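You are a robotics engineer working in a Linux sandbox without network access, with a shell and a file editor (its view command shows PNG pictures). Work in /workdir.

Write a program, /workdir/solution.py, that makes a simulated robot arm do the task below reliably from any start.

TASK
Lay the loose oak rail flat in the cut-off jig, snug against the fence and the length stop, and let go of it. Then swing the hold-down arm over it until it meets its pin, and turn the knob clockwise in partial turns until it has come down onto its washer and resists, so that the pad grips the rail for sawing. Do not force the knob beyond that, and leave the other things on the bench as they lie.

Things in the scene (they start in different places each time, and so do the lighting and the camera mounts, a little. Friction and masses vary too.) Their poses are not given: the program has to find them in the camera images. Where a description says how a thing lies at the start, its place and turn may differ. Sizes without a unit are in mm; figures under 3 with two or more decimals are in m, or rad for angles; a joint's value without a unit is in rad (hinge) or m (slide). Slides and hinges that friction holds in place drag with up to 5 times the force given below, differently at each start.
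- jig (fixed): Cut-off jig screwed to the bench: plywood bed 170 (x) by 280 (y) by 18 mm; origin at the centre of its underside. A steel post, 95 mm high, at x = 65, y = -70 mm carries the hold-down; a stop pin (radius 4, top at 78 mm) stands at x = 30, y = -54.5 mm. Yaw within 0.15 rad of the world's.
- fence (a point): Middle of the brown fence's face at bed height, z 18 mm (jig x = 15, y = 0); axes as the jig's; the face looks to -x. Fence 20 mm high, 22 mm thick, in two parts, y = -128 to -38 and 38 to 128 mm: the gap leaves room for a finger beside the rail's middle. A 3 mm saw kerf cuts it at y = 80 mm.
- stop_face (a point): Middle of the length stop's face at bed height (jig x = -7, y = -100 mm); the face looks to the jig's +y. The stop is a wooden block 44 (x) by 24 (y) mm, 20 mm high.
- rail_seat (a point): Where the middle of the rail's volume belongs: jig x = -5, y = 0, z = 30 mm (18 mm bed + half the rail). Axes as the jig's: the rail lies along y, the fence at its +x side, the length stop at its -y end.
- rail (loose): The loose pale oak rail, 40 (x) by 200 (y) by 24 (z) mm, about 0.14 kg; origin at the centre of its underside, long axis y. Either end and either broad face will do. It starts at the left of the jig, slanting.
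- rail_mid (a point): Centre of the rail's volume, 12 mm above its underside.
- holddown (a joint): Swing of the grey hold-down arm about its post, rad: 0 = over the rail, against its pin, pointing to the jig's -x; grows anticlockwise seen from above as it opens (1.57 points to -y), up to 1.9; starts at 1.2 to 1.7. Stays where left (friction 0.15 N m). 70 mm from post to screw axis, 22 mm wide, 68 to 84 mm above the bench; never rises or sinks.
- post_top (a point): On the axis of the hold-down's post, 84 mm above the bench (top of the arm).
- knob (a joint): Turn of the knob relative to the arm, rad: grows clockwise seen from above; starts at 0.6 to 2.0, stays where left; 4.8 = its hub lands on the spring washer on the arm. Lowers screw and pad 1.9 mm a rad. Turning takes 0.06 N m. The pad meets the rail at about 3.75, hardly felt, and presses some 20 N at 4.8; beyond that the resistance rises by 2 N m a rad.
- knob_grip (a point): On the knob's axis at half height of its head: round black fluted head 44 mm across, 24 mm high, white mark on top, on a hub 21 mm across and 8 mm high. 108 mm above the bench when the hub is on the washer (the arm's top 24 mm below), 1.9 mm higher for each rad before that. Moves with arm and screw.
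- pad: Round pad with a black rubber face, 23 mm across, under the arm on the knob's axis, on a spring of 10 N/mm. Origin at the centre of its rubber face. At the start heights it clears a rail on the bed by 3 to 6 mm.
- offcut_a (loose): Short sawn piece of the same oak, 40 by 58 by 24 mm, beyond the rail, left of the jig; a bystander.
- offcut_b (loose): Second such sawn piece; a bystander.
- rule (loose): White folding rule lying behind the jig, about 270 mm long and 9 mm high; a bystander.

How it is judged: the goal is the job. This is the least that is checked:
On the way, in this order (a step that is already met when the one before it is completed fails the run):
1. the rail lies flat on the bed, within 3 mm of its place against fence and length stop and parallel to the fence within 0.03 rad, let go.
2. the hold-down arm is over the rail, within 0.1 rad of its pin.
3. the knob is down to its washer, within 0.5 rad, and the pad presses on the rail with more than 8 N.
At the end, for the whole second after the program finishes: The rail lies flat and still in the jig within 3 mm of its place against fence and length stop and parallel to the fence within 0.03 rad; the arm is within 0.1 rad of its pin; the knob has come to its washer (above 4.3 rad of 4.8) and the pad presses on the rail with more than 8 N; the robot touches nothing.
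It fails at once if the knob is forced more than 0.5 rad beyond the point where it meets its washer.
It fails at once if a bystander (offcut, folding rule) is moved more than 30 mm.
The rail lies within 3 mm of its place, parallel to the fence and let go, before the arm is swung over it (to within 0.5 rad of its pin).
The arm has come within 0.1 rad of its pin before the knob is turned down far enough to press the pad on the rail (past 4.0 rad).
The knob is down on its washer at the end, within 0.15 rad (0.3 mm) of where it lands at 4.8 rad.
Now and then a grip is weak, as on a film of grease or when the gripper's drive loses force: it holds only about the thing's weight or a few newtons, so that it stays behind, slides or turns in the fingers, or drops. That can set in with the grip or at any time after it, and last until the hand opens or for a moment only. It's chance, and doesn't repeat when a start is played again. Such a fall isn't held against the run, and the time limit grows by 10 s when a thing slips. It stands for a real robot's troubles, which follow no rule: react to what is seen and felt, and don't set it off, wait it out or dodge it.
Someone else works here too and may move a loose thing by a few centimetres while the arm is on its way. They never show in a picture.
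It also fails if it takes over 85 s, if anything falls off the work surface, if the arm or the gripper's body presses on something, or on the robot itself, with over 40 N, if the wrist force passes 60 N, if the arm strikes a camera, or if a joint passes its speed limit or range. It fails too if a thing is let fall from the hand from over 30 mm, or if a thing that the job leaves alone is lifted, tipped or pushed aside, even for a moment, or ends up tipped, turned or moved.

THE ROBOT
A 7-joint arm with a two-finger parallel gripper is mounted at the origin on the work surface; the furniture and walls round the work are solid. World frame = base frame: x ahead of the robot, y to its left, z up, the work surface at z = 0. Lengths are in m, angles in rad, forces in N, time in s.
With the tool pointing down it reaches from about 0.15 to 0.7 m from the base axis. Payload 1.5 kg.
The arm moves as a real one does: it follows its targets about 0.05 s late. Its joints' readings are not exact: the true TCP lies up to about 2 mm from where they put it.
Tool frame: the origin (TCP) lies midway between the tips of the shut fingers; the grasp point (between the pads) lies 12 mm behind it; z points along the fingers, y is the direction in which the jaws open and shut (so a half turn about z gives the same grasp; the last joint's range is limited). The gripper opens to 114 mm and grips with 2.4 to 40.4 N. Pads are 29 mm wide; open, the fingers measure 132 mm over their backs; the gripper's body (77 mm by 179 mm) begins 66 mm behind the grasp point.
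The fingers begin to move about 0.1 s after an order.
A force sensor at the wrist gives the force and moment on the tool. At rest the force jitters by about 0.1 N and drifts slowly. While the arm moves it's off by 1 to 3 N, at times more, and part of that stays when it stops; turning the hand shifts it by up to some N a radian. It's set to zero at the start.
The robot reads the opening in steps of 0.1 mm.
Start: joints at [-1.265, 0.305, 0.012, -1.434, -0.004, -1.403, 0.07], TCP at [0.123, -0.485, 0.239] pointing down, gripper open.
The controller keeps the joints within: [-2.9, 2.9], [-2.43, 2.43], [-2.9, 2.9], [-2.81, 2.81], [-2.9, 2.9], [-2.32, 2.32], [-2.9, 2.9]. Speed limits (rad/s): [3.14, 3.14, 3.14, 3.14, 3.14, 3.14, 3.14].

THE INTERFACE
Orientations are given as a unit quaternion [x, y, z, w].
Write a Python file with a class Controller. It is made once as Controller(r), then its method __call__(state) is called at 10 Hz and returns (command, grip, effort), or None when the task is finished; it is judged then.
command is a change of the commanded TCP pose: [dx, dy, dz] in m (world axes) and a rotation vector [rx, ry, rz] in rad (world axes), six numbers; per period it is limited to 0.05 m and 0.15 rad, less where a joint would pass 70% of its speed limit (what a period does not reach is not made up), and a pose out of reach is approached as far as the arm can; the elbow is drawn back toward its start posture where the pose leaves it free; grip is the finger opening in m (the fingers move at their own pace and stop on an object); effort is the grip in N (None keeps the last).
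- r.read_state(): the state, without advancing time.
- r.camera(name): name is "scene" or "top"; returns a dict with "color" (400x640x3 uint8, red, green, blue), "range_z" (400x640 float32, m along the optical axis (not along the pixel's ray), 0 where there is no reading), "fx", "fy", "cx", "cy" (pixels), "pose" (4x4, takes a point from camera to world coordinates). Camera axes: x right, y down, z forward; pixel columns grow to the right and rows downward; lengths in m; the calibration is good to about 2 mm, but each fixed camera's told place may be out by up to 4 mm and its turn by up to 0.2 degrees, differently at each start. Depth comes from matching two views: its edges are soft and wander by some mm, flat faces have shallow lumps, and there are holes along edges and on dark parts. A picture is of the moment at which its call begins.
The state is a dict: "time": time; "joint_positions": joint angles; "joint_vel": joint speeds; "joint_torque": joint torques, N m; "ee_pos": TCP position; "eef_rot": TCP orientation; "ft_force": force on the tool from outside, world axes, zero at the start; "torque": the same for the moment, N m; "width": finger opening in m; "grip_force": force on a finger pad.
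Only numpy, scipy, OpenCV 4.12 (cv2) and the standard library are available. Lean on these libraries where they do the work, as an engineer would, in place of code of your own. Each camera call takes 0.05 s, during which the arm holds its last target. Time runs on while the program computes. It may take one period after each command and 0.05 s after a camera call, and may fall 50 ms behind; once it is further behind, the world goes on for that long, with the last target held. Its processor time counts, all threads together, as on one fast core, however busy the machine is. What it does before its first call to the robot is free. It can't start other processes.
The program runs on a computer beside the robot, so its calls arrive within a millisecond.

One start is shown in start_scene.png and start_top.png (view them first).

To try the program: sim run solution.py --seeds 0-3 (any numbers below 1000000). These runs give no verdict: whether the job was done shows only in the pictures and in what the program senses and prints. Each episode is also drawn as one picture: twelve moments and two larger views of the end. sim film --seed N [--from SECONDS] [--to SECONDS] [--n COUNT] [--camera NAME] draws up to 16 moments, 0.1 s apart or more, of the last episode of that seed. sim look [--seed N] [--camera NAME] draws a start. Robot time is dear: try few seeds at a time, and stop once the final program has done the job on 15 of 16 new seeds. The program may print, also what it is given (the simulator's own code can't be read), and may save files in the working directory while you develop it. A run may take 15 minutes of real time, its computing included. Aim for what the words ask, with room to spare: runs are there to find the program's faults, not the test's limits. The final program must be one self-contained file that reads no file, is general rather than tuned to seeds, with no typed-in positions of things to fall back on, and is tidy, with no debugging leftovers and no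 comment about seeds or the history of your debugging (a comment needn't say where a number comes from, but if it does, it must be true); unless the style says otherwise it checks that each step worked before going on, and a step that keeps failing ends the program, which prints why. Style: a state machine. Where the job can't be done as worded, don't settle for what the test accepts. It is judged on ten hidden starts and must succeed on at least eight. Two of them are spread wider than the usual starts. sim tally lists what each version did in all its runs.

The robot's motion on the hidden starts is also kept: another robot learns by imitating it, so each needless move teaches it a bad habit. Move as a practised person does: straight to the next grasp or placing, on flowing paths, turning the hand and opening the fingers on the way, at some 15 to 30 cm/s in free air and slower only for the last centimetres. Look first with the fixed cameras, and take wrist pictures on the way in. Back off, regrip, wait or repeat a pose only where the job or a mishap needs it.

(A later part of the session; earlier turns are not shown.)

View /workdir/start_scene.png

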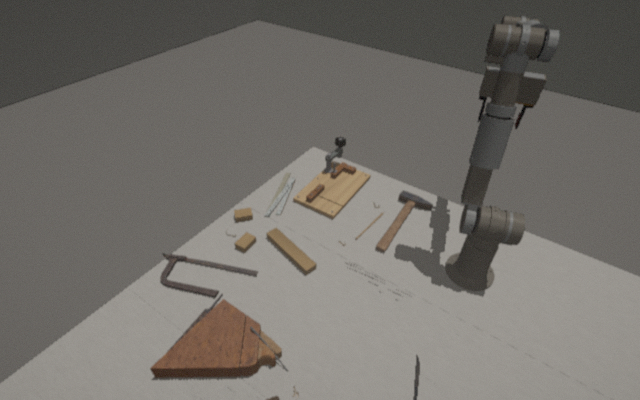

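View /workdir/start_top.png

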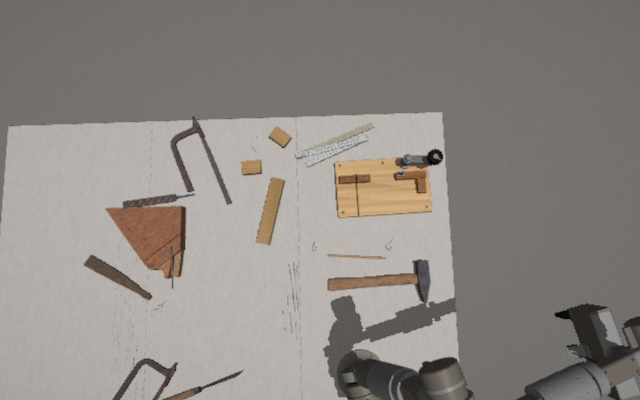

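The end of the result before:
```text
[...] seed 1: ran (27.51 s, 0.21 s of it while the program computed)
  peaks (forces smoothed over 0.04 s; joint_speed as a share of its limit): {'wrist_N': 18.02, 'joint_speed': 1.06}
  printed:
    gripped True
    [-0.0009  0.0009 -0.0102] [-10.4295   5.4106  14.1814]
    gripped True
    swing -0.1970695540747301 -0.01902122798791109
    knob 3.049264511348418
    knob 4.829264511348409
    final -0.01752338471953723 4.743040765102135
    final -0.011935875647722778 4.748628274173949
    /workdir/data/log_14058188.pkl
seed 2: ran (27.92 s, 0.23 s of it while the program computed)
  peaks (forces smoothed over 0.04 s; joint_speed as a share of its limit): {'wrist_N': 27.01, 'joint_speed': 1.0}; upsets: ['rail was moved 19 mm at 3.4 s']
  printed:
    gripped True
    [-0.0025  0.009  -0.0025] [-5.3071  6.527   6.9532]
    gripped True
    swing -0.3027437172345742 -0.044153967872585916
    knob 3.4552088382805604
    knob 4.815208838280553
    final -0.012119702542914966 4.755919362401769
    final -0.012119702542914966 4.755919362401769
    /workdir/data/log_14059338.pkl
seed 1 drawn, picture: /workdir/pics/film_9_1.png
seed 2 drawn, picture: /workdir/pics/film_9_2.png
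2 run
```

```bash
cd /workdir; python3 show.py data/log_14058188.pkl 6.5 9.3 | cut -c1-165;  python3 show.py data/log_14058188.pkl 12.3 17.5 | cut -c1-165; python3 show.py data/log_14058188.pkl 21.3 24.5 | cut -c1-165
```

```bash
cd /workdir; python3 show.py data/log_14059338.pkl 2.9 9.3 | cut -c1-165;  python3 show.py data/log_14059338.pkl 15 17.5 | cut -c1-165; python3 show.py data/log_14059338.pkl 21.6 24.8 | cut -c1-165
```

```text
 6.51 carry    h  -21.2  144.9   63.2 -1.228 |t  -23.7  110.2   63.6 -1.323 |F   0.3  -0.3  -1.5 |M  0.01 -0.03  0.00 w 39.9 g35.0 q7 1.43 k1.13 c0
 6.61 carry    h  -22.8  122.5   63.5 -1.294 |t  -25.4   87.3   64.0 -1.390 |F  -0.4   0.5  -2.3 |M  0.01  0.00 -0.01 w 39.9 g35.0 q7 1.44 k1.13 c0
 6.71 carry    h  -24.5   98.5   63.9 -1.362 |t  -27.1   64.3   64.4 -1.457 |F  -1.8  -2.0   0.5 |M -0.00  0.00  0.01 w 39.9 g35.0 q7 1.45 k1.13 c0
 6.81 carry    h  -26.1   75.1   64.3 -1.430 |t  -27.7   42.2   62.3 -1.518 |F  -0.3   0.8  -3.1 |M -0.01  0.00  0.02 w 39.9 g35.0 q7 1.46 k1.13 c0
 6.91 carry    h  -27.7   52.1   64.8 -1.495 |t  -25.0   26.1   53.8 -1.554 |F  -1.1   0.3  -1.5 |M -0.01 -0.00 -0.00 w 39.9 g35.0 q7 1.47 k1.13 c0
 7.01 carry    h  -29.9   30.4   60.0 -1.551 |t  -21.1   17.3   43.6 -1.568 |F  -2.1  -0.6  -1.4 |M -0.07  0.13 -0.02 w 39.9 g35.0 q7 1.48 k1.13 c0
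 7.11 carry    h  -25.8   17.5   49.6 -1.578 |t  -17.7   12.8   35.1 -1.571 |F  -0.4   0.1  -0.6 |M -0.12  0.01  0.00 w 39.9 g35.0 q7 1.48 k1.13 c0
 7.21 carry    h  -19.1   14.0   39.1 -1.581 |t  -15.2   10.2   28.9 -1.571 |F  -0.5  -0.0  -1.9 |M -0.02  0.01 -0.02 w 39.9 g35.0 q7 1.47 k1.13 c0
 7.31 carry    h  -16.1   11.5   31.4 -1.581 |t  -14.0    9.0   26.0 -1.571 |F  -0.6  -0.5  -1.2 |M -0.01  0.01 -0.02 w 39.9 g35.0 q7 1.46 k1.13 c0
 7.41 carry    h  -14.1   10.7   26.6 -1.578 |t  -14.0    9.0   26.0 -1.571 |F  -0.2  -0.3  -1.2 |M -0.01  0.01 -0.00 w 39.9 g35.0 q7 1.46 k1.13 c0
 7.51 seat     h  -13.5   10.3   25.4 -1.577 |t  -11.0    6.0   24.5 -1.571 |F   0.0   0.0   0.0 |M -0.02 -0.01  0.00 w 39.9 g35.0 q7 1.46 k1.13 c0
 7.61 seat     h  -13.3   10.6   25.0 -1.572 |t   -8.0    3.0   23.0 -1.571 |F  -0.8   0.3  -0.8 |M  0.01  0.10  0.01 w 39.9 g35.0 q7 1.46 k1.13 c0
 7.71 seat     h   -7.9    8.4   23.6 -1.569 |t   -5.0    0.0   21.5 -1.571 |F   0.5   0.1  -0.0 |M  0.01 -0.01  0.00 w 39.9 g35.0 q7 1.45 k1.13 c0
 7.81 seat     h   -6.1    3.6   22.1 -1.574 |t   -2.0   -3.0   20.0 -1.571 |F  -0.1   0.4   0.5 |M -0.01  0.02  0.00 w 39.9 g35.0 q7 1.45 k1.13 c0
 7.91 seat     h   -5.8    0.9   20.0 -1.573 |t   -0.1   -5.3   18.5 -1.571 |F  -2.9   3.2   2.4 |M  0.53  0.51  0.02 w 39.9 g35.0 q7 1.44 k1.13 c0
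 8.01 seat     h   -5.9    0.9   19.8 -1.573 |t   -4.9   -0.1   19.8 -1.571 |F  -9.6   6.8  14.2 |M  0.76  1.54  0.01 w 39.9 g35.0 q7 1.44 k1.13 c0
 8.11 seat     h   -5.9    0.9   19.8 -1.573 |t   -4.9   -0.1   19.8 -1.571 |F  -7.4   3.2  10.7 |M  0.36  1.35  0.01 w 39.9 g35.0 q7 1.45 k1.13 c0
 8.21 reach_kn h   -2.3    0.7   19.0 -1.575 |t   -4.9   -0.1   23.3 -1.571 |F   0.5   1.1   0.5 |M  0.02 -0.01 -0.01 w 46.9 g 0.0 q7 1.45 k1.13 c0
 8.31 reach_kn h   -1.8    0.4   19.7 -1.574 |t   -4.9   -0.1   33.3 -1.571 |F  -0.2   0.8   0.8 |M  0.00 -0.02  0.01 w 56.9 g 0.0 q7 1.45 k1.13 c0
 8.41 reach_kn h   -6.7    1.0   25.3 -1.574 |t   -4.9   -0.1   50.1 -1.571 |F   0.3  -0.1   0.8 |M -0.00  0.06  0.00 w 62.9 g 0.0 q7 1.45 k1.13 c0
 8.51 reach_kn h   -6.4    0.7   39.2 -1.575 |t   -4.9   -0.1   73.6 -1.571 |F   0.5  -0.0   0.4 |M -0.00  0.00 -0.01 w 63.9 g 0.0 q7 1.45 k1.13 c0
 8.61 reach_kn h   -5.2    0.5   59.9 -1.575 |t   -4.9   -0.1  100.1 -1.571 |F   0.4   1.2  -0.4 |M -0.00  0.00 -0.00 w 64.0 g 0.0 q7 1.46 k1.13 c0
 8.71 reach_kn h   -4.2    0.4   85.5 -1.575 |t   -4.9   -0.2  125.7 -1.570 |F   0.5  -0.2   0.3 |M  0.01 -0.01  0.02 w 64.0 g 0.0 q7 1.46 k1.13 c0
 8.81 reach_kn h   -4.0    0.4  112.1 -1.574 |t   -4.4   -1.5  144.7 -1.543 |F   1.1  -0.6   0.9 |M -0.00 -0.00 -0.02 w 64.0 g 0.0 q7 1.46 k1.13 c0
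 8.91 reach_kn h   -3.5    0.5  134.9 -1.559 |t   -3.4   -4.4  155.8 -1.482 |F  -0.8   0.3   0.2 |M  0.02 -0.02  0.00 w 64.0 g 0.0 q7 1.45 k1.13 c0
 9.01 reach_kn h   -3.1   -1.5  150.0 -1.515 |t   -1.7   -9.2  160.0 -1.382 |F  -0.1   0.1   0.3 |M -0.01 -0.03  0.01 w 64.0 g 0.0 q7 1.41 k1.13 c0
 9.11 reach_kn h   -2.5   -5.3  157.3 -1.433 |t    0.5  -15.3  160.0 -1.256 |F  -0.0  -0.0   1.4 |M -0.01  0.00 -0.00 w 64.0 g 0.0 q7 1.32 k1.13 c0
 9.21 reach_kn h   -0.8  -10.8  159.7 -1.320 |t    2.7  -21.5  160.0 -1.128 |F   0.8   0.3   2.0 |M -0.01 -0.01  0.01 w 64.0 g 0.0 q7 1.21 k1.13 c0
12.31 reach_kn h   44.2 -134.7  104.7  1.254 |t   42.0 -136.1  106.0  1.230 |F  -0.0   0.0  -1.5 |M  0.01 -0.04  0.07 w 43.7 g30.0 q7 -1.45 k1.13 c0
12.41 reach_kn h   44.2 -134.7  104.7  1.241 |t   39.3 -135.1  106.0  1.199 |F   1.0  -0.7  -0.9 |M -0.11 -0.28  0.06 w 43.7 g30.0 q7 -1.45 k1.13 c0
12.51 reach_kn h   44.1 -134.7  104.6  1.212 |t   35.5 -133.5  106.0  1.169 |F   1.7  -0.9   0.6 |M -0.21 -0.38  0.08 w 43.7 g30.0 q7 -1.42 k1.13 c0
12.61 reach_kn h   42.5 -134.1  104.6  1.174 |t   30.5 -130.9  106.0  1.114 |F   4.8  -2.3  -1.5 |M -0.43 -0.79 -0.01 w 43.7 g30.0 q7 -1.39 k1.13 c0
12.71 reach_kn h   37.6 -132.3  104.6  1.124 |t   25.8 -128.0  106.0  1.037 |F   4.6  -3.3  -1.2 |M -0.48 -0.88 -0.07 w 43.7 g30.0 q7 -1.35 k1.13 c0
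12.81 reach_kn h   32.3 -129.7  104.6  1.057 |t   21.2 -124.6  106.0  0.950 |F   4.8  -2.5  -2.5 |M -0.50 -0.85 -0.04 w 43.7 g30.0 q7 -1.29 k1.13 c0
12.91 reach_kn h   27.5 -126.9  104.6  0.976 |t   17.0 -121.0  106.0  0.868 |F   5.4  -2.9  -2.3 |M -0.50 -0.83 -0.04 w 43.7 g30.0 q7 -1.22 k1.13 c0
13.01 reach_kn h   22.8 -123.7  104.6  0.893 |t   13.1 -117.0  106.0  0.785 |F   4.1  -3.6  -1.8 |M -0.47 -0.80 -0.02 w 43.7 g30.0 q7 -1.14 k1.13 c0
13.11 reach_kn h   18.5 -120.1  104.6  0.811 |t    9.5 -112.7  106.0  0.702 |F   4.2  -1.7  -2.1 |M -0.46 -0.75 -0.00 w 43.7 g30.0 q7 -1.06 k1.13 c0
13.21 reach_kn h   14.5 -116.2  104.6  0.730 |t    6.3 -108.1  106.0  0.621 |F   4.5  -2.6  -1.8 |M -0.47 -0.73  0.02 w 43.7 g30.0 q7 -0.99 k1.13 c0
13.31 reach_kn h   10.9 -112.2  104.6  0.652 |t    3.4 -103.3  106.0  0.542 |F   4.9  -2.3  -3.2 |M -0.47 -0.72  0.02 w 43.7 g30.0 q7 -0.91 k1.13 c0
13.41 reach_kn h    7.6 -107.8  104.6  0.573 |t    1.0  -98.3  106.0  0.463 |F   3.6  -3.6  -3.5 |M -0.52 -0.67  0.01 w 43.7 g30.0 q7 -0.83 k1.13 c0
13.51 reach_kn h    4.8 -103.2  104.6  0.494 |t   -1.1  -93.1  106.0  0.384 |F   3.5  -3.5  -3.1 |M -0.55 -0.64  0.01 w 43.7 g30.0 q7 -0.75 k1.13 c0
13.61 reach_kn h    2.3  -98.4  104.6  0.416 |t   -2.7  -87.7  106.0  0.306 |F   3.4  -4.5  -3.2 |M -0.59 -0.60  0.02 w 43.7 g30.0 q7 -0.68 k1.13 c0
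13.71 reach_kn h    0.1  -93.5  104.6  0.338 |t   -3.9  -82.2  106.0  0.228 |F   2.9  -3.9  -3.6 |M -0.62 -0.57  0.02 w 43.7 g30.0 q7 -0.60 k1.13 c0
13.81 reach_kn h   -1.6  -88.5  104.6  0.260 |t   -4.6  -77.3  106.0  0.164 |F   3.5  -5.0  -3.4 |M -0.64 -0.54  0.01 w 43.7 g30.0 q7 -0.52 k1.13 c0
13.91 reach_kn h   -2.9  -83.4  104.6  0.185 |t   -4.9  -73.9  106.0  0.123 |F   2.9  -4.5  -3.2 |M -0.65 -0.45  0.02 w 43.7 g30.0 q7 -0.44 k1.13 c0
14.01 reach_kn h   -3.6  -79.6  104.6  0.129 |t   -5.0  -71.7  106.0  0.092 |F   2.7  -5.0  -3.2 |M -0.69 -0.44  0.00 w 43.7 g30.0 q7 -0.38 k1.13 c0
14.11 reach_kn h   -3.9  -77.1  104.6  0.093 |t   -5.0  -70.2  106.0  0.072 |F   2.6  -4.7  -2.9 |M -0.65 -0.43 -0.00 w 43.7 g30.0 q7 -0.34 k1.13 c0
14.21 reach_kn h   -4.1  -75.4  104.6  0.067 |t   -5.0  -68.8  106.0  0.078 |F   3.1  -4.7  -3.6 |M -0.73 -0.55 -0.02 w 43.7 g30.0 q7 -0.32 k1.13 c1
14.31 reach_kn h   -4.3  -74.3  104.6  0.060 |t   -5.0  -67.4  106.0  0.062 |F   3.6  -4.9  -5.0 |M -0.81 -0.68 -0.04 w 43.7 g30.0 q7 -0.31 k1.13 c0
14.41 reach_kn h   -4.3  -73.3  104.6  0.052 |t   -4.9  -66.0  106.0  0.048 |F   3.8  -4.7  -5.2 |M -0.81 -0.71 -0.03 w 43.7 g30.0 q7 -0.30 k1.13 c0
14.51 reach_kn h   -4.4  -72.1  104.6  0.037 |t   -4.8  -64.6  106.0  0.030 |F   3.7  -4.6  -5.6 |M -0.83 -0.69 -0.02 w 43.7 g30.0 q7 -0.28 k1.13 c0
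14.61 reach_kn h   -4.4  -70.7  104.6  0.021 |t   -4.7  -63.2  106.0  0.011 |F   3.8  -5.1  -5.0 |M -0.86 -0.63 -0.04 w 43.7 g30.0 q7 -0.26 k1.13 c0
14.71 reach_kn h   -4.5  -69.1  104.6  0.004 |t   -4.5  -61.8  106.0 -0.013 |F   3.3  -4.9  -4.7 |M -0.83 -0.57 -0.04 w 43.7 g30.0 q7 -0.24 k1.13 c0
14.81 reach_kn h   -4.5  -68.8  104.7 -0.005 |t   -4.3  -60.4  106.0 -0.017 |F   3.5  -6.4  -5.9 |M -1.02 -0.61  0.10 w 43.7 g30.0 q7 -0.23 k1.13 c0
14.91 reach_kn h   -4.5  -68.7  104.6 -0.019 |t   -4.1  -59.1  106.0 -0.018 |F   3.4  -7.5  -5.7 |M -1.19 -0.63  0.10 w 43.7 g30.0 q7 -0.22 k1.13 c0
15.01 reach_kn h   -4.5  -68.7  104.6 -0.024 |t   -3.9  -57.7  106.0 -0.018 |F   3.8  -8.1  -6.3 |M -1.24 -0.69  0.11 w 43.7 g30.0 q7 -0.21 k1.13 c0
15.11 reach_kn h   -4.5  -68.7  104.6 -0.026 |t   -3.6  -56.3  106.0 -0.019 |F   3.9  -8.9  -6.7 |M -1.33 -0.73  0.11 w 43.7 g30.0 q7 -0.21 k1.13 c0
15.21 reach_kn h   -4.5  -68.6  104.6 -0.028 |t   -4.5  -65.6  104.6 -0.028 |F   3.9  -9.8  -7.2 |M -1.47 -0.75  0.10 w 43.7 g30.0 q7 -0.20 k1.13 c0
15.31 reach_kn h   -4.5  -68.9  104.6 -0.032 |t   -4.5  -65.6  104.4 -0.148 |F   4.4  -4.9  -4.0 |M -0.67 -0.82  0.09 w 43.7 g30.0 q7 -0.20 k1.25 c0
15.41 reach_kn h   -4.5  -69.0  104.5 -0.093 |t   -4.5  -65.6  104.2 -0.268 |F   5.0  -6.0  -5.9 |M -1.00 -0.78  0.13 w 43.7 g30.0 q7 -0.15 k1.37 c0
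15.51 reach_kn h   -4.6  -69.1  104.3 -0.210 |t   -4.5  -65.6  103.9 -0.388 |F   5.4  -5.7  -7.7 |M -1.05 -0.86  0.12 w 43.7 g30.0 q7 -0.04 k1.49 c0
15.61 reach_kn h   -4.6  -69.2  104.1 -0.330 |t   -4.5  -65.6  103.7 -0.508 |F   4.4  -6.5  -8.1 |M -1.09 -0.79  0.13 w 43.7 g30.0 q7 0.07 k1.61 c0
15.71 reach_kn h   -4.7  -69.4  103.8 -0.450 |t   -4.5  -65.6  103.5 -0.628 |F   4.0  -6.6  -8.1 |M -1.15 -0.74  0.11 w 43.7 g30.0 q7 0.18 k1.73 c0
15.81 reach_kn h   -4.7  -69.5  103.6 -0.570 |t   -4.5  -65.6  103.3 -0.748 |F   4.8  -6.6  -8.3 |M -1.18 -0.73  0.13 w 43.7 g30.0 q7 0.29 k1.85 c0
15.91 reach_kn h   -4.8  -69.6  103.4 -0.690 |t   -4.5  -65.6  103.0 -0.868 |F   4.5  -7.0  -7.7 |M -1.20 -0.70  0.13 w 43.7 g30.0 q7 0.40 k1.97 c0
16.01 reach_kn h   -5.0  -69.7  103.1 -0.810 |t   -4.5  -65.6  102.8 -0.988 |F   4.5  -7.8  -7.2 |M -1.21 -0.66  0.09 w 43.7 g30.0 q7 0.51 k2.09 c0
16.11 reach_kn h   -5.1  -69.8  102.9 -0.930 |t   -4.5  -65.6  102.6 -1.108 |F   3.2  -7.7  -7.9 |M -1.25 -0.62  0.12 w 43.7 g29.9 q7 0.62 k2.21 c0
16.21 reach_kn h   -5.2  -69.8  102.7 -1.050 |t   -4.5  -65.6  102.3 -1.228 |F   3.6  -6.7  -7.5 |M -1.23 -0.58  0.12 w 43.7 g29.9 q7 0.73 k2.33 c0
16.31 reach_kn h   -5.4  -69.9  102.5 -1.171 |t   -4.5  -65.6  102.1 -1.348 |F   4.4  -6.4  -7.0 |M -1.23 -0.56  0.11 w 43.7 g29.9 q7 0.84 k2.45 c0
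16.41 reach_kn h   -5.5  -69.9  102.2 -1.291 |t   -4.5  -65.6  101.9 -1.468 |F   4.2  -7.2  -7.3 |M -1.25 -0.49  0.12 w 43.7 g29.9 q7 0.95 k2.57 c0
16.51 reach_kn h   -5.7  -69.9  102.0 -1.411 |t   -4.5  -65.6  101.7 -1.588 |F   2.8  -7.7  -7.4 |M -1.23 -0.43  0.10 w 43.7 g29.9 q7 1.06 k2.69 c0
16.61 reach_kn h   -5.8  -69.9  101.8 -1.531 |t   -4.5  -65.6  101.4 -1.708 |F   3.8  -7.7  -6.9 |M -1.20 -0.40  0.09 w 43.7 g29.9 q7 1.18 k2.81 c0
16.71 reach_kn h   -6.0  -69.8  101.5 -1.651 |t   -4.5  -65.6  101.2 -1.828 |F   3.2  -7.2  -6.5 |M -1.17 -0.36  0.10 w 43.7 g29.9 q7 1.29 k2.93 c0
16.81 reach_kn h   -6.1  -69.8  101.3 -1.771 |t   -4.5  -65.6  101.0 -1.948 |F   3.0  -6.9  -6.5 |M -1.13 -0.34  0.10 w 43.7 g29.9 q7 1.40 k3.05 c0
16.91 reach_kn h   -6.3  -69.7  101.1 -1.892 |t   -4.5  -65.6  101.0 -1.948 |F   3.5  -7.7  -6.2 |M -1.12 -0.31  0.10 w 43.7 g29.9 q7 1.51 k3.05 c0
17.01 reach_kn h   -6.3  -69.7  100.9 -1.947 |t   -4.5  -65.6  101.0 -1.948 |F   2.5  -7.3  -3.7 |M -1.04 -0.24  0.06 w 43.7 g29.9 q7 1.57 k3.05 c0
17.11 reach_kn h   -6.3  -69.7  100.8 -1.949 |t   -4.5  -65.6  101.0 -1.948 |F   1.3  -6.4   1.3 |M -0.92 -0.06  0.04 w 43.7 g29.9 q7 1.58 k3.05 c0
17.21 reach_kn h   -6.2  -69.7  100.9 -1.949 |t   -4.5  -65.6  101.0 -1.948 |F   0.2  -6.2  -0.2 |M -0.94  0.10  0.05 w 43.7 g29.9 q7 1.58 k3.05 c0
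17.31 reach_kn h   -6.2  -69.8  100.9 -1.948 |t   -4.5  -65.6  101.0 -1.948 |F  -0.2  -6.2  -0.7 |M -0.93  0.20  0.03 w 43.7 g29.9 q7 1.59 k3.05 c0
17.41 reach_kn h   -6.2  -69.8  100.9 -1.948 |t   -4.5  -65.6  101.0 -1.948 |F  -0.4  -6.0  -0.6 |M -0.88  0.18  0.05 w 43.7 g29.9 q7 1.59 k3.05 c0
21.31 reach_kn h   -5.8  -68.7   98.5 -1.737 |t   -4.5  -65.6   98.3 -1.768 |F   1.5  -5.9  -5.2 |M -0.93 -0.05  0.10 w 43.7 g30.0 q7 1.44 k4.47 c0
21.41 reach_kn h   -5.8  -68.7   98.4 -1.757 |t   -4.5  -65.6   98.2 -1.788 |F   1.3  -6.1  -4.3 |M -0.93 -0.04  0.14 w 43.7 g30.0 q7 1.46 k4.49 c0
21.51 reach_kn h   -5.7  -68.7   98.4 -1.777 |t   -4.5  -65.6   98.2 -1.808 |F   0.9  -5.5  -4.1 |M -0.88  0.01  0.11 w 43.7 g30.0 q7 1.49 k4.51 c0
21.61 reach_kn h   -5.7  -68.7   98.3 -1.798 |t   -4.5  -65.6   98.2 -1.828 |F   0.6  -5.7  -2.9 |M -0.86  0.04  0.12 w 43.7 g30.0 q7 1.51 k4.53 c0
21.71 reach_kn h   -5.7  -68.7   98.3 -1.820 |t   -4.5  -65.6   98.1 -1.848 |F   0.2  -6.0  -1.6 |M -0.99  0.14  0.11 w 43.7 g30.0 q7 1.53 k4.55 c0
21.81 reach_kn h   -5.7  -68.7   98.2 -1.841 |t   -4.5  -65.6   98.1 -1.868 |F   0.2  -5.9  -0.5 |M -0.99  0.17  0.09 w 43.7 g30.0 q7 1.55 k4.57 c0
21.91 reach_kn h   -5.7  -68.6   98.2 -1.861 |t   -4.5  -65.6   98.1 -1.888 |F  -0.6  -6.2  -0.1 |M -0.94  0.21  0.11 w 43.7 g30.0 q7 1.57 k4.59 c0
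22.01 reach_kn h   -5.7  -68.7   98.1 -1.882 |t   -4.5  -65.6   98.0 -1.908 |F  -0.2  -5.7   0.2 |M -0.91  0.25  0.13 w 43.7 g30.0 q7 1.59 k4.61 c0
22.11 reach_kn h   -5.7  -68.7   98.1 -1.902 |t   -4.5  -65.6   98.0 -1.928 |F  -0.2  -5.4   1.1 |M -0.91  0.27  0.11 w 43.7 g30.0 q7 1.61 k4.63 c0
22.21 reach_kn h   -5.7  -68.6   98.0 -1.922 |t   -4.5  -65.6   97.9 -1.948 |F  -0.5  -5.8   1.8 |M -0.90  0.31  0.10 w 43.7 g30.0 q7 1.63 k4.65 c0
22.31 reach_kn h   -5.7  -68.7   98.0 -1.942 |t   -4.5  -65.6   97.9 -1.968 |F  -0.6  -5.8   2.3 |M -0.87  0.34  0.11 w 43.7 g30.0 q7 1.65 k4.67 c1
22.41 reach_kn h   -5.7  -68.7   97.9 -1.962 |t   -4.5  -65.6   97.9 -1.988 |F  -0.9  -5.7   2.7 |M -0.87  0.35  0.11 w 43.7 g30.0 q7 1.67 k4.69 c0
22.51 reach_kn h   -5.7  -68.6   97.9 -1.982 |t   -4.5  -65.6   97.8 -2.008 |F  -1.1  -6.1   2.6 |M -0.89  0.36  0.09 w 43.7 g30.0 q7 1.69 k4.71 c0
22.61 reach_kn h   -5.6  -68.6   97.9 -2.002 |t   -4.5  -65.6   97.8 -2.028 |F  -0.9  -5.7   2.2 |M -0.90  0.34  0.10 w 43.7 g30.0 q7 1.71 k4.73 c0
22.71 reach_kn h   -5.6  -68.6   97.8 -2.022 |t   -4.5  -65.6   97.7 -2.048 |F  -1.1  -6.0   1.7 |M -0.89  0.33  0.10 w 43.7 g30.0 q7 1.74 k4.75 c0
22.81 reach_kn h   -5.6  -68.6   97.8 -2.042 |t   -4.5  -65.6   97.7 -2.068 |F  -0.9  -5.7   1.5 |M -0.92  0.35  0.10 w 43.7 g30.0 q7 1.76 k4.77 c0
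22.91 reach_kn h   -5.6  -68.6   97.8 -2.058 |t   -4.5  -65.6   97.7 -2.088 |F  -0.8  -5.6   1.3 |M -0.90  0.34  0.22 w 43.7 g30.0 q7 1.77 k4.79 c0
23.01 reach_kn h   -5.6  -68.6   97.8 -2.067 |t   -4.5  -65.6   97.6 -2.108 |F  -1.1  -5.9   1.2 |M -0.92  0.36  0.54 w 43.7 g30.0 q7 1.78 k4.81 c0
23.11 reach_kn h   -5.6  -68.6   97.8 -2.075 |t   -4.5  -65.6   97.6 -2.128 |F  -1.5  -6.0   0.5 |M -0.97  0.34  0.87 w 43.7 g30.0 q7 1.79 k4.83 c0
23.21 reach_kn h   -5.6  -68.6   97.8 -2.083 |t   -4.5  -65.6   97.6 -2.128 |F  -1.1  -6.4   0.5 |M -1.00  0.36  1.20 w 43.7 g30.0 q7 1.80 k4.83 c0
23.31 reach_kn h   -5.4  -68.4   97.7 -2.095 |t   -4.5  -65.6   97.6 -2.128 |F  -1.5  -6.5   0.2 |M -1.01  0.33  1.12 w 43.7 g30.0 q7 1.82 k4.83 c1
23.41 reach_kn h   -5.5  -68.4   97.7 -2.095 |t   -4.5  -65.6   97.6 -2.128 |F  -1.5  -6.5   0.2 |M -1.03  0.34  1.11 w 43.7 g30.0 q7 1.82 k4.83 c0
23.51 reach_kn h   -5.5  -68.4   97.7 -2.095 |t   -4.5  -65.6   97.6 -2.128 |F  -1.5  -6.4   0.3 |M -1.02  0.32  1.11 w 43.7 g30.0 q7 1.82 k4.83 c0
23.61 reach_kn h   -5.5  -68.4   97.7 -2.095 |t   -4.5  -65.6   97.6 -2.128 |F  -1.5  -6.4   0.2 |M -1.02  0.32  1.12 w 43.7 g30.0 q7 1.82 k4.83 c0
23.71 reach_kn h   -5.5  -68.4   97.7 -2.095 |t   -4.5  -65.6   97.6 -2.128 |F  -1.4  -6.4   0.2 |M -1.01  0.33  1.11 w 43.7 g30.0 q7 1.82 k4.83 c0
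23.81 reach_kn h   -5.5  -68.4   97.7 -2.095 |t   -4.5  -65.6   97.6 -2.128 |F  -1.4  -6.4   0.3 |M -1.01  0.32  1.12 w 43.7 g30.0 q7 1.83 k4.83 c0
23.91 reach_kn h   -1.1  -56.3   96.7 -2.131 |t   -4.5  -65.6  101.1 -2.128 |F  -0.2   1.1  -0.2 |M  0.15 -0.07  0.01 w 50.6 g 0.0 q7 1.87 k4.83 c0
24.01 reach_kn h   -1.6  -57.6   98.1 -2.126 |t   -4.5  -65.6  111.2 -2.128 |F   0.2  -0.6   0.1 |M -0.07  0.03 -0.00 w 60.8 g 0.0 q7 1.87 k4.83 c0
24.11 reach_kn h   -7.0  -61.9  103.7 -2.134 |t   -4.5  -65.6  128.2 -2.128 |F  -0.4  -1.2  -0.5 |M -0.05  0.03  0.00 w 63.6 g 0.0 q7 1.87 k4.83 c0
24.21 reach_kn h   -6.6  -62.6  117.7 -2.136 |t   -4.5  -65.6  150.8 -2.128 |F  -0.3  -0.8   0.6 |M  0.02 -0.02 -0.00 w 64.0 g 0.0 q7 1.88 k4.83 c0
24.31 reach_kn h   -5.2  -62.9  138.1 -2.135 |t   -7.7  -68.5  168.6 -2.128 |F   1.1  -1.9   0.3 |M -0.00  0.00  0.01 w 64.0 g 0.0 q7 1.88 k4.83 c0
24.41 reach_kn h   -5.3  -63.2  159.3 -2.133 |t  -16.5  -76.4  178.7 -2.128 |F   0.8  -0.7   0.1 |M -0.02 -0.04 -0.00 w 64.0 g 0.0 q7 1.88 k4.83 c0
```

```text
 2.92 reach_ra h -156.1   31.4  167.6 -0.728 |t -142.3   68.7  163.1 -0.691 |F  -0.7   1.0  -0.3 |M  0.02 -0.01  0.00 w 75.0 g 0.0 q7 1.18 k1.54 c0
 3.02 reach_ra h -147.5   55.3  164.7 -0.711 |t -134.4   93.8  160.1 -0.671 |F   0.2  -0.3  -0.0 |M  0.01 -0.00  0.02 w 75.0 g 0.0 q7 1.24 k1.54 c0
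 3.12 reach_ra h -138.7   78.4  161.7 -0.695 |t -126.5  118.8  157.1 -0.651 |F   0.0  -0.4  -0.0 |M -0.01 -0.01  0.01 w 75.0 g 0.0 q7 1.28 k1.54 c0
 3.23 reach_ra h -130.3  103.0  158.8 -0.676 |t -118.6  143.8  154.1 -0.630 |F   0.5  -1.0  -0.3 |M  0.00 -0.01 -0.00 w 75.0 g 0.0 q7 1.33 k1.54 c0
 3.33 reach_ra h -122.2  128.5  155.9 -0.655 |t -110.8  168.8  151.1 -0.610 |F   0.6  -0.9  -0.1 |M  0.01 -0.01  0.01 w 75.0 g 0.0 q7 1.36 k1.54 c1
 3.42 reach_ra h -114.1  153.8  153.0 -0.634 |t -103.0  193.7  147.1 -0.590 |F  -0.6  -0.3   0.3 |M -0.01 -0.03  0.02 w 75.0 g 0.0 q7 1.40 k1.54 c0
 3.52 reach_ra h -106.5  179.9  149.7 -0.612 |t  -95.7  216.8  138.6 -0.571 |F   0.6   0.5   1.0 |M  0.00 -0.00  0.00 w 75.0 g 0.0 q7 1.43 k1.54 c0
 3.62 reach_ra h  -98.7  205.9  143.7 -0.591 |t  -89.9  235.2  125.5 -0.556 |F  -0.1  -1.1   0.1 |M  0.05 -0.03  0.02 w 75.0 g 0.0 q7 1.45 k1.54 c0
 3.73 reach_ra h  -93.8  228.1  132.9 -0.570 |t  -85.7  248.7  107.9 -0.545 |F  -0.7  -0.7   1.0 |M  0.02  0.01  0.02 w 75.0 g 0.0 q7 1.47 k1.54 c0
 3.83 reach_ra h  -88.7  243.8  117.4 -0.556 |t  -82.9  257.3   85.7 -0.538 |F  -0.0   0.3   0.8 |M  0.01 -0.03 -0.00 w 75.0 g 0.0 q7 1.48 k1.54 c0
 3.92 reach_ra h  -84.9  254.7   97.3 -0.548 |t  -81.7  261.2   60.0 -0.535 |F   0.3   1.3   0.9 |M  0.03 -0.00  0.00 w 75.0 g 0.0 q7 1.48 k1.54 c0
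 4.03 reach_ra h  -81.0  261.9   74.7 -0.544 |t  -81.6  261.5   39.5 -0.535 |F   1.2   0.2  -0.2 |M  0.03 -0.03 -0.00 w 75.0 g 0.0 q7 1.49 k1.54 c1
 4.12 reach_ra h  -80.7  263.2   51.3 -0.543 |t  -81.6  261.5   24.9 -0.535 |F  -1.0  -0.3  -0.1 |M  0.01 -0.01  0.00 w 75.0 g 0.0 q7 1.50 k1.54 c0
 4.22 reach_ra h  -80.9  261.9   33.6 -0.544 |t  -81.6  261.5   14.6 -0.535 |F  -0.1   0.2  -0.2 |M  0.00 -0.01  0.02 w 75.0 g 0.0 q7 1.50 k1.54 c0
 4.33 reach_ra h  -80.7  261.1   21.0 -0.544 |t  -81.6  261.5    7.4 -0.535 |F   0.7  -0.4  -0.0 |M -0.02  0.01  0.01 w 75.0 g 0.0 q7 1.50 k1.54 c0
 4.42 reach_ra h  -80.4  261.5   11.1 -0.542 |t  -81.6  261.5    4.0 -0.535 |F  -0.6  -0.1  -0.3 |M  0.00 -0.00  0.01 w 75.0 g 0.0 q7 1.49 k1.54 c0
 4.53 reach_ra h  -81.2  261.3    4.4 -0.541 |t  -81.6  261.5    4.0 -0.535 |F  -0.8  -0.0   0.4 |M  0.01  0.00  0.01 w 75.0 g 0.0 q7 1.48 k1.54 c0
 4.62 reach_ra h  -81.8  260.9    1.9 -0.540 |t  -81.6  261.5    4.0 -0.535 |F   0.1  -0.2   0.2 |M  0.00 -0.02  0.01 w 75.0 g 0.0 q7 1.48 k1.54 c0
 4.72 reach_ra h  -82.9  260.2    1.1 -0.539 |t  -81.6  261.5    4.0 -0.535 |F   0.4  -0.0   0.2 |M  0.01 -0.02  0.01 w 68.0 g 0.0 q7 1.47 k1.54 c0
 4.83 reach_ra h  -83.1  260.2    0.9 -0.538 |t  -81.6  261.5    4.0 -0.535 |F   0.3   0.3  -0.2 |M  0.02  0.01  0.01 w 57.2 g 0.0 q7 1.46 k1.54 c0
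 4.92 reach_ra h  -82.4  260.9    1.3 -0.538 |t  -81.6  261.5    4.0 -0.535 |F  -0.1  -0.2  -0.1 |M  0.01 -0.00 -0.01 w 46.0 g 0.0 q7 1.46 k1.54 c0
 5.03 reach_ra h  -82.0  261.5    1.6 -0.537 |t  -81.6  261.5    4.0 -0.535 |F  -0.1   0.1  -1.3 |M  0.02 -0.03 -0.01 w 39.9 g35.0 q7 1.45 k1.54 c0
 5.12 carry    h  -82.2  261.2    1.7 -0.536 |t  -81.6  261.5    7.4 -0.535 |F   0.1  -0.2  -1.5 |M  0.01 -0.01  0.00 w 39.9 g35.0 q7 1.44 k1.54 c0
 5.22 carry    h  -82.5  260.9    2.6 -0.537 |t  -81.6  261.5   17.3 -0.535 |F  -0.0  -0.2  -1.5 |M  0.01 -0.01  0.01 w 39.9 g35.0 q7 1.43 k1.54 c0
 5.33 carry    h  -83.9  259.8    7.1 -0.538 |t  -81.6  261.3   33.9 -0.535 |F   0.2   0.3  -2.7 |M  0.02  0.02 -0.02 w 39.9 g35.0 q7 1.43 k1.54 c0
 5.42 carry    h  -84.1  258.8   21.4 -0.538 |t  -80.8  257.4   50.2 -0.552 |F  -0.8   0.3  -1.7 |M -0.03  0.05  0.00 w 39.9 g35.0 q7 1.42 k1.54 c0
 5.53 carry    h  -81.6  260.5   39.5 -0.545 |t  -78.7  248.0   58.8 -0.594 |F  -0.7   0.6  -1.5 |M  0.10 -0.09 -0.01 w 39.9 g35.0 q7 1.41 k1.54 c0
 5.62 carry    h  -81.8  258.1   53.4 -0.567 |t  -75.4  232.8   60.6 -0.660 |F  -0.7   2.2  -0.6 |M  0.22  0.04 -0.01 w 39.9 g35.0 q7 1.42 k1.54 c1
 5.72 carry    h  -77.4  244.4   60.6 -0.624 |t  -71.2  213.6   61.0 -0.745 |F   0.5  -0.1   0.2 |M  0.04  0.03  0.01 w 39.9 g35.0 q7 1.44 k1.54 c0
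 5.83 carry    h  -72.0  225.0   61.8 -0.704 |t  -66.9  194.0   61.4 -0.830 |F  -0.1   0.5  -1.6 |M  0.01  0.02  0.00 w 39.9 g35.0 q7 1.47 k1.54 c0
 5.92 carry    h  -68.2  203.0   61.9 -0.791 |t  -62.6  174.5   61.8 -0.916 |F  -0.4  -1.7  -1.0 |M  0.02  0.00  0.02 w 39.9 g35.0 q7 1.50 k1.54 c0
 6.03 carry    h  -63.9  182.3   62.2 -0.878 |t  -58.4  155.0   62.3 -1.001 |F  -0.3   0.3  -0.5 |M  0.00  0.00  0.01 w 39.9 g35.0 q7 1.54 k1.54 c0
 6.12 carry    h  -59.2  162.5   62.6 -0.965 |t  -54.1  135.4   62.7 -1.087 |F   0.1  -0.0  -1.0 |M  0.03 -0.01  0.02 w 39.9 g35.0 q7 1.58 k1.54 c0
 6.22 carry    h  -54.9  143.1   63.0 -1.052 |t  -49.8  115.9   63.1 -1.173 |F  -0.3  -0.1  -1.5 |M  0.01  0.00 -0.01 w 39.9 g35.0 q7 1.61 k1.54 c0
 6.33 carry    h  -50.7  123.9   63.4 -1.137 |t  -45.6   96.4   63.5 -1.258 |F  -0.3   0.6  -1.6 |M  0.02 -0.01 -0.00 w 39.9 g35.0 q7 1.65 k1.54 c0
 6.42 carry    h  -46.5  104.7   63.8 -1.223 |t  -41.3   76.8   63.9 -1.344 |F   0.3  -0.4  -1.8 |M  0.02  0.00 -0.00 w 39.9 g35.0 q7 1.68 k1.54 c0
 6.53 carry    h  -42.3   85.5   64.1 -1.308 |t  -37.1   57.3   64.3 -1.429 |F   1.5  -0.8  -2.1 |M  0.02 -0.00 -0.01 w 39.9 g35.0 q7 1.72 k1.54 c0
 6.62 carry    h  -38.1   66.2   64.5 -1.394 |t  -32.1   38.5   61.9 -1.507 |F  -0.5  -1.3  -1.6 |M  0.01 -0.01  0.01 w 39.9 g35.0 q7 1.75 k1.54 c0
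 6.72 carry    h  -33.7   47.1   64.9 -1.476 |t  -26.2   24.8   53.3 -1.551 |F   0.9   1.3  -2.0 |M  0.02 -0.00  0.01 w 39.9 g35.0 q7 1.79 k1.54 c0
 6.83 carry    h  -26.6   29.7   60.9 -1.542 |t  -21.3   16.9   43.3 -1.567 |F   1.9  -0.9  -0.4 |M -0.12 -0.03 -0.00 w 39.9 g35.0 q7 1.81 k1.54 c0
 6.92 carry    h  -21.1   19.8   50.1 -1.572 |t  -17.7   12.7   35.0 -1.571 |F   0.8  -0.9   0.2 |M -0.04 -0.03  0.00 w 39.9 g35.0 q7 1.81 k1.54 c0
 7.03 carry    h  -18.9   14.0   39.3 -1.580 |t  -15.2   10.2   28.8 -1.571 |F   0.3   1.7   0.4 |M -0.12  0.02  0.01 w 39.9 g35.0 q7 1.81 k1.54 c0
 7.12 carry    h  -17.2   10.1   32.7 -1.578 |t  -14.0    9.0   26.0 -1.571 |F   0.1   0.6   4.7 |M -0.47  0.18 -0.13 w 39.9 g35.0 q7 1.80 k1.54 c0
 7.22 carry    h  -16.3   10.8   27.8 -1.577 |t  -14.0    9.0   26.0 -1.571 |F  -2.7   0.1   8.3 |M -0.46  0.46 -0.13 w 39.9 g35.0 q7 1.80 k1.54 c0
 7.33 seat     h  -16.1   10.8   27.7 -1.576 |t  -11.0    6.0   24.5 -1.571 |F   0.0   0.0   0.0 |M -0.39  0.70 -0.13 w 39.9 g35.0 q7 1.80 k1.54 c1
 7.42 seat     h  -15.9   10.8   27.6 -1.577 |t   -9.3    3.0   23.8 -1.571 |F  -3.1   1.1   3.8 |M -0.05  1.15 -0.10 w 39.9 g35.0 q7 1.79 k1.54 c0
 7.53 seat     h  -12.2   10.4   27.6 -1.575 |t   -6.3    0.7   23.1 -1.571 |F  -0.6   3.2   3.8 |M  0.19  0.95 -0.08 w 39.9 g35.0 q7 1.79 k1.54 c0
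 7.62 seat     h   -9.2    9.6   27.5 -1.574 |t   -3.3   -1.4   23.2 -1.571 |F  -0.9   3.5   5.2 |M  0.35  1.06 -0.08 w 39.9 g35.0 q7 1.78 k1.54 c0
 7.72 seat     h   -7.5    9.0   27.5 -1.575 |t   -2.0   -2.9   23.8 -1.571 |F  -3.9   4.6   6.0 |M  0.58  1.45 -0.12 w 39.9 g35.0 q7 1.78 k1.54 c0
 7.83 seat     h   -7.5    9.0   27.5 -1.575 |t   -6.5    8.0   27.5 -1.571 |F  -6.0   5.9   7.0 |M  0.80  1.71 -0.14 w 39.9 g35.0 q7 1.78 k1.54 c0
 7.92 seat     h   -7.5    9.0   27.6 -1.574 |t   -6.5    8.0   27.5 -1.571 |F  -1.8  -2.3  -2.9 |M  0.08  1.05 -0.13 w 39.9 g35.0 q7 1.79 k1.54 c0
 8.03 reach_kn h   -6.3   12.9   26.3 -1.572 |t   -6.5    8.0   30.9 -1.571 |F   3.7   0.2 -15.2 |M  0.09  0.03  0.01 w 46.8 g 0.0 q7 1.80 k1.54 c1
 8.12 reach_kn h   -7.7    9.7   26.4 -1.571 |t   -6.5    8.0   40.9 -1.571 |F   4.4  -1.3 -15.4 |M -0.07 -0.01 -0.01 w 56.9 g 0.0 q7 1.80 k1.54 c0
 8.22 reach_kn h  -10.9    6.8   30.2 -1.576 |t   -6.5    8.0   57.5 -1.571 |F   3.6  -1.4 -17.5 |M -0.01  0.00  0.02 w 62.9 g 0.0 q7 1.80 k1.54 c0
 8.32 reach_kn h  -11.3    6.2   44.2 -1.577 |t   -6.5    8.0   80.9 -1.571 |F   3.8  -0.9 -17.2 |M  0.01 -0.01  0.00 w 63.9 g 0.0 q7 1.80 k1.54 c0
 8.43 reach_kn h   -8.9    7.4   64.7 -1.576 |t   -6.5    8.0  107.2 -1.571 |F   5.4  -1.7 -17.4 |M  0.02 -0.04  0.01 w 64.0 g 0.0 q7 1.80 k1.54 c0
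 8.53 reach_kn h   -8.7    7.6   90.1 -1.576 |t   -6.4    7.8  131.6 -1.566 |F   5.2  -1.5 -17.0 |M  0.01 -0.01  0.02 w 64.0 g 0.0 q7 1.81 k1.54 c0
 8.62 reach_kn h   -7.9    7.8  116.1 -1.574 |t   -5.6    6.1  148.3 -1.530 |F   4.5  -1.0 -18.0 |M  0.00 -0.02  0.00 w 64.0 g 0.0 q7 1.81 k1.54 c0
 8.72 reach_kn h   -7.8    7.8  137.2 -1.552 |t   -3.9    2.9  157.7 -1.459 |F   5.9  -1.0 -18.1 |M  0.00 -0.02  0.01 w 64.0 g 0.0 q7 1.79 k1.54 c0
 8.82 reach_kn h   -6.8    6.7  150.0 -1.496 |t   -1.2   -2.2  160.0 -1.349 |F   3.7  -1.4 -16.7 |M  0.01 -0.03  0.01 w 64.0 g 0.0 q7 1.74 k1.54 c0
 8.93 reach_kn h   -4.5    2.2  155.6 -1.404 |t    1.8   -8.0  160.0 -1.221 |F   3.7  -0.5 -16.9 |M  0.01 -0.02 -0.00 w 64.0 g 0.0 q7 1.64 k1.54 c0
 9.03 reach_kn h   -1.7   -3.4  156.4 -1.286 |t    4.9  -13.8  160.0 -1.093 |F   3.5  -1.6 -17.3 |M  0.01 -0.01 -0.01 w 64.0 g 0.0 q7 1.52 k1.54 c0
 9.12 reach_kn h    1.3   -9.5  157.0 -1.158 |t    8.0  -19.7  160.0 -0.966 |F   4.6  -1.7 -17.2 |M -0.02 -0.03  0.02 w 64.0 g 0.0 q7 1.39 k1.54 c0
 9.22 reach_kn h    4.5  -15.5  157.8 -1.028 |t   11.0  -25.5  160.0 -0.838 |F   4.9  -0.8 -18.7 |M  0.00 -0.03 -0.01 w 64.0 g 0.0 q7 1.26 k1.54 c0
15.03 reach_kn h   -8.3  -75.0  103.1  0.061 |t   -4.6  -62.8  105.2  0.068 |F  -0.4  -5.5  -6.4 |M -0.72 -0.07 -0.04 w 43.7 g30.0 q7 0.01 k1.54 c1
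15.12 reach_kn h   -8.4  -74.0  103.1  0.047 |t   -4.5  -61.4  105.2  0.054 |F  -0.3  -5.2  -5.6 |M -0.75 -0.06 -0.05 w 43.7 g30.0 q7 0.02 k1.54 c0
15.22 reach_kn h   -8.5  -73.0  103.1  0.034 |t   -4.3  -60.0  105.2  0.041 |F   0.1  -5.2  -5.3 |M -0.76 -0.09 -0.05 w 43.7 g30.0 q7 0.04 k1.54 c0
15.32 reach_kn h   -8.6  -71.8  103.1  0.020 |t   -4.1  -58.7  105.2  0.024 |F  -0.4  -5.0  -4.2 |M -0.75 -0.10 -0.06 w 43.7 g30.0 q7 0.05 k1.54 c0
15.43 reach_kn h   -8.6  -70.5  103.1  0.005 |t   -3.8  -57.3  105.2  0.007 |F   0.2  -5.2  -4.0 |M -0.73 -0.10 -0.05 w 43.7 g30.0 q7 0.07 k1.54 c0
15.53 reach_kn h   -8.7  -69.2  103.1 -0.012 |t   -3.6  -55.9  105.2 -0.011 |F  -0.3  -5.8  -4.0 |M -0.72 -0.12 -0.04 w 43.7 g30.0 q7 0.09 k1.54 c0
15.62 reach_kn h   -8.7  -67.9  103.1 -0.030 |t   -3.3  -54.5  105.2 -0.028 |F   0.0  -5.6  -3.7 |M -0.74 -0.11 -0.04 w 43.7 g30.0 q7 0.11 k1.54 c0
15.72 reach_kn h   -8.7  -67.0  103.1 -0.041 |t   -2.9  -53.2  105.2 -0.041 |F   0.1  -6.4  -5.5 |M -0.88 -0.11  0.02 w 43.7 g30.0 q7 0.13 k1.54 c0
15.82 reach_kn h   -8.7  -66.9  103.2 -0.049 |t   -2.6  -51.8  105.2 -0.042 |F  -0.0  -7.0  -6.8 |M -0.99 -0.13  0.08 w 43.7 g30.0 q7 0.14 k1.54 c0
15.93 reach_kn h   -8.7  -66.8  103.1 -0.056 |t   -2.2  -50.5  105.2 -0.043 |F   0.1  -8.0  -7.3 |M -1.18 -0.14  0.09 w 43.7 g30.1 q7 0.15 k1.54 c1
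16.02 reach_kn h   -8.7  -66.7  103.1 -0.058 |t   -1.8  -49.1  105.2 -0.044 |F   0.1  -9.6  -7.2 |M -1.34 -0.18  0.09 w 43.7 g30.1 q7 0.15 k1.54 c0
16.12 reach_kn h   -8.7  -66.7  103.2 -0.060 |t   -8.7  -63.7  103.2 -0.060 |F   0.0 -10.7  -7.7 |M -1.52 -0.20  0.11 w 43.7 g30.1 q7 0.16 k1.54 c0
16.23 reach_kn h   -8.7  -67.2  103.0 -0.067 |t   -8.7  -63.7  102.9 -0.180 |F  -0.0  -3.2   1.8 |M -0.21 -0.07  0.06 w 43.7 g30.0 q7 0.16 k1.66 c0
16.32 reach_kn h   -8.7  -67.2  102.9 -0.129 |t   -8.7  -63.7  102.7 -0.300 |F   0.6  -2.2   0.2 |M -0.32 -0.05  0.10 w 43.7 g30.0 q7 0.21 k1.78 c0
16.43 reach_kn h   -8.8  -67.1  102.6 -0.245 |t   -8.7  -63.7  102.5 -0.420 |F   2.8  -2.8  -2.8 |M -0.52 -0.46  0.09 w 43.7 g30.0 q7 0.32 k1.90 c0
16.52 reach_kn h   -8.8  -67.0  102.4 -0.364 |t   -8.7  -63.7  102.2 -0.540 |F   3.6  -3.8  -3.6 |M -0.52 -0.54  0.09 w 43.7 g30.0 q7 0.43 k2.02 c1
16.62 reach_kn h   -8.8  -66.9  102.2 -0.484 |t   -8.7  -63.7  102.0 -0.660 |F   2.9  -2.4  -3.6 |M -0.55 -0.48  0.10 w 43.7 g30.0 q7 0.54 k2.14 c0
16.73 reach_kn h   -8.7  -66.8  102.0 -0.604 |t   -8.7  -63.7  101.8 -0.780 |F   2.3  -3.6  -3.5 |M -0.54 -0.46  0.10 w 43.7 g29.9 q7 0.65 k2.26 c0
16.82 reach_kn h   -8.7  -66.7  101.7 -0.724 |t   -8.7  -63.7  101.6 -0.900 |F   2.7  -3.0  -2.7 |M -0.56 -0.47  0.08 w 43.7 g29.9 q7 0.76 k2.38 c0
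16.93 reach_kn h   -8.6  -66.6  101.5 -0.843 |t   -8.7  -63.7  101.3 -1.020 |F   3.2  -3.1  -2.1 |M -0.54 -0.47  0.11 w 43.7 g29.9 q7 0.87 k2.50 c0
17.02 reach_kn h   -8.6  -66.5  101.3 -0.963 |t   -8.7  -63.7  101.1 -1.140 |F   4.5  -2.5  -3.1 |M -0.55 -0.47  0.08 w 43.7 g29.9 q7 0.98 k2.62 c0
17.12 reach_kn h   -8.5  -66.4  101.0 -1.083 |t   -8.7  -63.7  100.9 -1.260 |F   3.1  -2.1  -3.8 |M -0.54 -0.45  0.09 w 43.7 g29.9 q7 1.09 k2.74 c0
17.23 reach_kn h   -8.4  -66.3  100.8 -1.203 |t   -8.7  -63.7  100.6 -1.380 |F   3.8  -2.2  -3.5 |M -0.52 -0.44  0.10 w 43.7 g29.9 q7 1.20 k2.86 c0
17.32 reach_kn h   -8.4  -66.2  100.6 -1.323 |t   -8.7  -63.7  100.4 -1.500 |F   4.1  -2.0  -3.0 |M -0.51 -0.45  0.10 w 43.7 g29.9 q7 1.31 k2.98 c0
17.43 reach_kn h   -8.3  -66.2  100.4 -1.443 |t   -8.7  -63.7  100.2 -1.620 |F   4.3  -2.2  -3.7 |M -0.50 -0.44  0.09 w 43.7 g29.9 q7 1.42 k3.10 c1
21.62 reach_kn h   -8.9  -63.4   96.5 -1.341 |t   -8.7  -63.7   97.6 -1.380 |F   3.2  -1.5  -7.2 |M -0.30 -0.31  0.14 w 43.7 g29.9 q7 1.41 k4.46 c0
21.73 reach_kn h   -8.8  -63.4   96.5 -1.367 |t   -8.7  -63.7   97.6 -1.400 |F   3.5  -2.0  -7.3 |M -0.35 -0.36  0.14 w 43.7 g29.9 q7 1.43 k4.48 c0
21.82 reach_kn h   -8.7  -63.3   96.4 -1.389 |t   -8.7  -63.7   97.5 -1.420 |F   4.3  -2.4  -8.2 |M -0.36 -0.43  0.15 w 43.7 g29.9 q7 1.46 k4.50 c0
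21.93 reach_kn h   -8.6  -63.3   96.4 -1.411 |t   -8.7  -63.7   97.5 -1.440 |F   4.5  -2.1  -8.1 |M -0.36 -0.51  0.15 w 43.7 g29.9 q7 1.48 k4.52 c0
22.02 reach_kn h   -8.5  -63.3   96.4 -1.433 |t   -8.7  -63.7   97.5 -1.460 |F   4.7  -2.7  -8.3 |M -0.38 -0.57  0.14 w 43.7 g29.9 q7 1.50 k4.54 c0
22.12 reach_kn h   -8.5  -63.3   96.3 -1.453 |t   -8.7  -63.7   97.4 -1.480 |F   4.8  -2.2  -8.5 |M -0.38 -0.67  0.15 w 43.7 g29.9 q7 1.52 k4.56 c0
22.23 reach_kn h   -8.4  -63.2   96.3 -1.473 |t   -8.7  -63.7   97.4 -1.500 |F   5.0  -2.2  -8.9 |M -0.38 -0.67  0.16 w 43.7 g29.9 q7 1.54 k4.58 c0
22.32 reach_kn h   -8.3  -63.2   96.3 -1.493 |t   -8.7  -63.7   97.3 -1.520 |F   5.2  -2.4  -8.7 |M -0.39 -0.71  0.15 w 43.7 g29.9 q7 1.56 k4.60 c0
22.43 reach_kn h   -8.2  -63.2   96.2 -1.513 |t   -8.7  -63.7   97.3 -1.540 |F   5.2  -2.7  -9.3 |M -0.40 -0.76  0.15 w 43.7 g29.9 q7 1.58 k4.62 c0
22.52 reach_kn h   -8.2  -63.2   96.2 -1.533 |t   -8.7  -63.7   97.3 -1.560 |F   5.5  -2.3  -9.6 |M -0.39 -0.80  0.15 w 43.7 g29.9 q7 1.60 k4.64 c1
22.62 reach_kn h   -8.1  -63.2   96.2 -1.552 |t   -8.7  -63.7   97.2 -1.580 |F   5.8  -2.7  -9.4 |M -0.39 -0.82  0.16 w 43.7 g29.9 q7 1.62 k4.66 c1
22.73 reach_kn h   -8.0  -63.2   96.1 -1.572 |t   -8.7  -63.7   97.2 -1.600 |F   5.7  -2.3  -9.6 |M -0.39 -0.86  0.16 w 43.7 g29.9 q7 1.64 k4.68 c0
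22.82 reach_kn h   -7.9  -63.2   96.1 -1.592 |t   -8.7  -63.7   97.1 -1.620 |F   6.1  -2.3 -10.0 |M -0.39 -0.92  0.16 w 43.7 g29.9 q7 1.66 k4.70 c0
22.93 reach_kn h   -7.9  -63.2   96.1 -1.612 |t   -8.7  -63.7   97.1 -1.640 |F   6.1  -2.6 -10.2 |M -0.41 -0.91  0.18 w 43.7 g29.9 q7 1.68 k4.72 c0
23.02 reach_kn h   -7.8  -63.2   96.0 -1.632 |t   -8.7  -63.7   97.1 -1.660 |F   5.9  -2.8 -10.0 |M -0.40 -0.92  0.17 w 43.7 g29.9 q7 1.70 k4.74 c0
23.12 reach_kn h   -7.7  -63.2   96.0 -1.652 |t   -8.7  -63.7   97.0 -1.680 |F   6.0  -2.9 -10.1 |M -0.43 -0.92  0.19 w 43.7 g29.9 q7 1.72 k4.76 c0
23.23 reach_kn h   -7.6  -63.2   96.0 -1.672 |t   -8.7  -63.7   97.0 -1.700 |F   6.6  -2.8 -10.5 |M -0.43 -0.95  0.16 w 43.7 g29.9 q7 1.74 k4.78 c0
23.32 reach_kn h   -7.6  -63.2   95.9 -1.685 |t   -8.7  -63.7   97.0 -1.720 |F   6.2  -2.5 -10.7 |M -0.40 -0.92  0.39 w 43.7 g29.9 q7 1.75 k4.80 c0
23.43 reach_kn h   -7.5  -63.2   95.9 -1.693 |t   -8.7  -63.7   96.9 -1.740 |F   6.1  -2.6 -10.6 |M -0.35 -0.91  0.74 w 43.7 g29.9 q7 1.76 k4.82 c0
23.52 reach_kn h   -7.5  -63.2   95.9 -1.702 |t   -8.7  -63.7   96.9 -1.740 |F   5.9  -2.5 -10.6 |M -0.35 -0.91  1.07 w 43.7 g29.9 q7 1.77 k4.82 c0
23.62 reach_kn h   -7.5  -63.2   95.9 -1.706 |t   -8.7  -63.7   96.9 -1.740 |F   6.0  -2.8 -10.4 |M -0.42 -0.88  1.19 w 43.7 g29.9 q7 1.77 k4.82 c0
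23.73 reach_kn h   -7.5  -63.2   95.9 -1.706 |t   -8.7  -63.7   96.9 -1.740 |F   5.2  -3.1  -8.6 |M -0.44 -0.76  1.18 w 43.7 g29.9 q7 1.78 k4.82 c1
23.82 reach_kn h   -7.4  -63.2   95.8 -1.706 |t   -8.7  -63.7   96.9 -1.740 |F   4.5  -3.1  -6.3 |M -0.42 -0.64  1.21 w 43.7 g29.9 q7 1.78 k4.82 c0
23.93 reach_kn h   -7.4  -63.2   95.8 -1.706 |t   -8.7  -63.7   96.9 -1.740 |F   3.8  -3.0  -4.1 |M -0.41 -0.51  1.18 w 43.7 g29.9 q7 1.78 k4.82 c0
24.02 reach_kn h   -7.3  -63.0   95.7 -1.717 |t   -8.7  -63.7   96.9 -1.740 |F   3.2  -2.9  -2.0 |M -0.42 -0.46  1.13 w 43.7 g30.0 q7 1.79 k4.82 c0
24.12 reach_kn h   -7.2  -62.7   95.7 -1.728 |t   -8.7  -63.7   96.9 -1.740 |F   4.1  -2.4  -4.0 |M -0.53 -0.53  1.03 w 43.7 g30.0 q7 1.80 k4.82 c0
24.23 reach_kn h   -9.3  -59.5   96.1 -1.770 |t   -8.7  -63.7  100.4 -1.740 |F   0.4   0.0   0.7 |M  0.03  0.01 -0.01 w 50.6 g 0.0 q7 1.84 k4.82 c0
24.32 reach_kn h  -12.0  -59.9   97.5 -1.761 |t   -8.7  -63.7  110.5 -1.740 |F  -0.3  -0.2  -0.3 |M -0.02  0.02  0.00 w 60.8 g 0.0 q7 1.84 k4.82 c0
24.43 reach_kn h  -12.0  -60.5  102.9 -1.749 |t   -8.7  -63.7  127.5 -1.740 |F  -0.4  -0.1  -1.0 |M -0.02 -0.01  0.00 w 63.6 g 0.0 q7 1.83 k4.82 c0
24.52 reach_kn h  -14.0  -61.4  116.7 -1.747 |t   -8.7  -63.7  150.2 -1.740 |F  -0.6  -1.4  -0.4 |M -0.00  0.04  0.02 w 64.0 g 0.0 q7 1.83 k4.82 c0
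24.62 reach_kn h  -12.4  -61.7  136.9 -1.747 |t  -10.6  -67.2  168.1 -1.740 |F   0.5  -0.2  -1.3 |M -0.04 -0.00  0.00 w 64.0 g 0.0 q7 1.83 k4.82 c0
24.73 reach_kn h  -11.6  -62.1  158.3 -1.746 |t  -15.9  -77.6  178.5 -1.740 |F   0.4  -0.9  -1.0 |M -0.00 -0.03  0.00 w 64.0 g 0.0 q7 1.83 k4.82 c0
```

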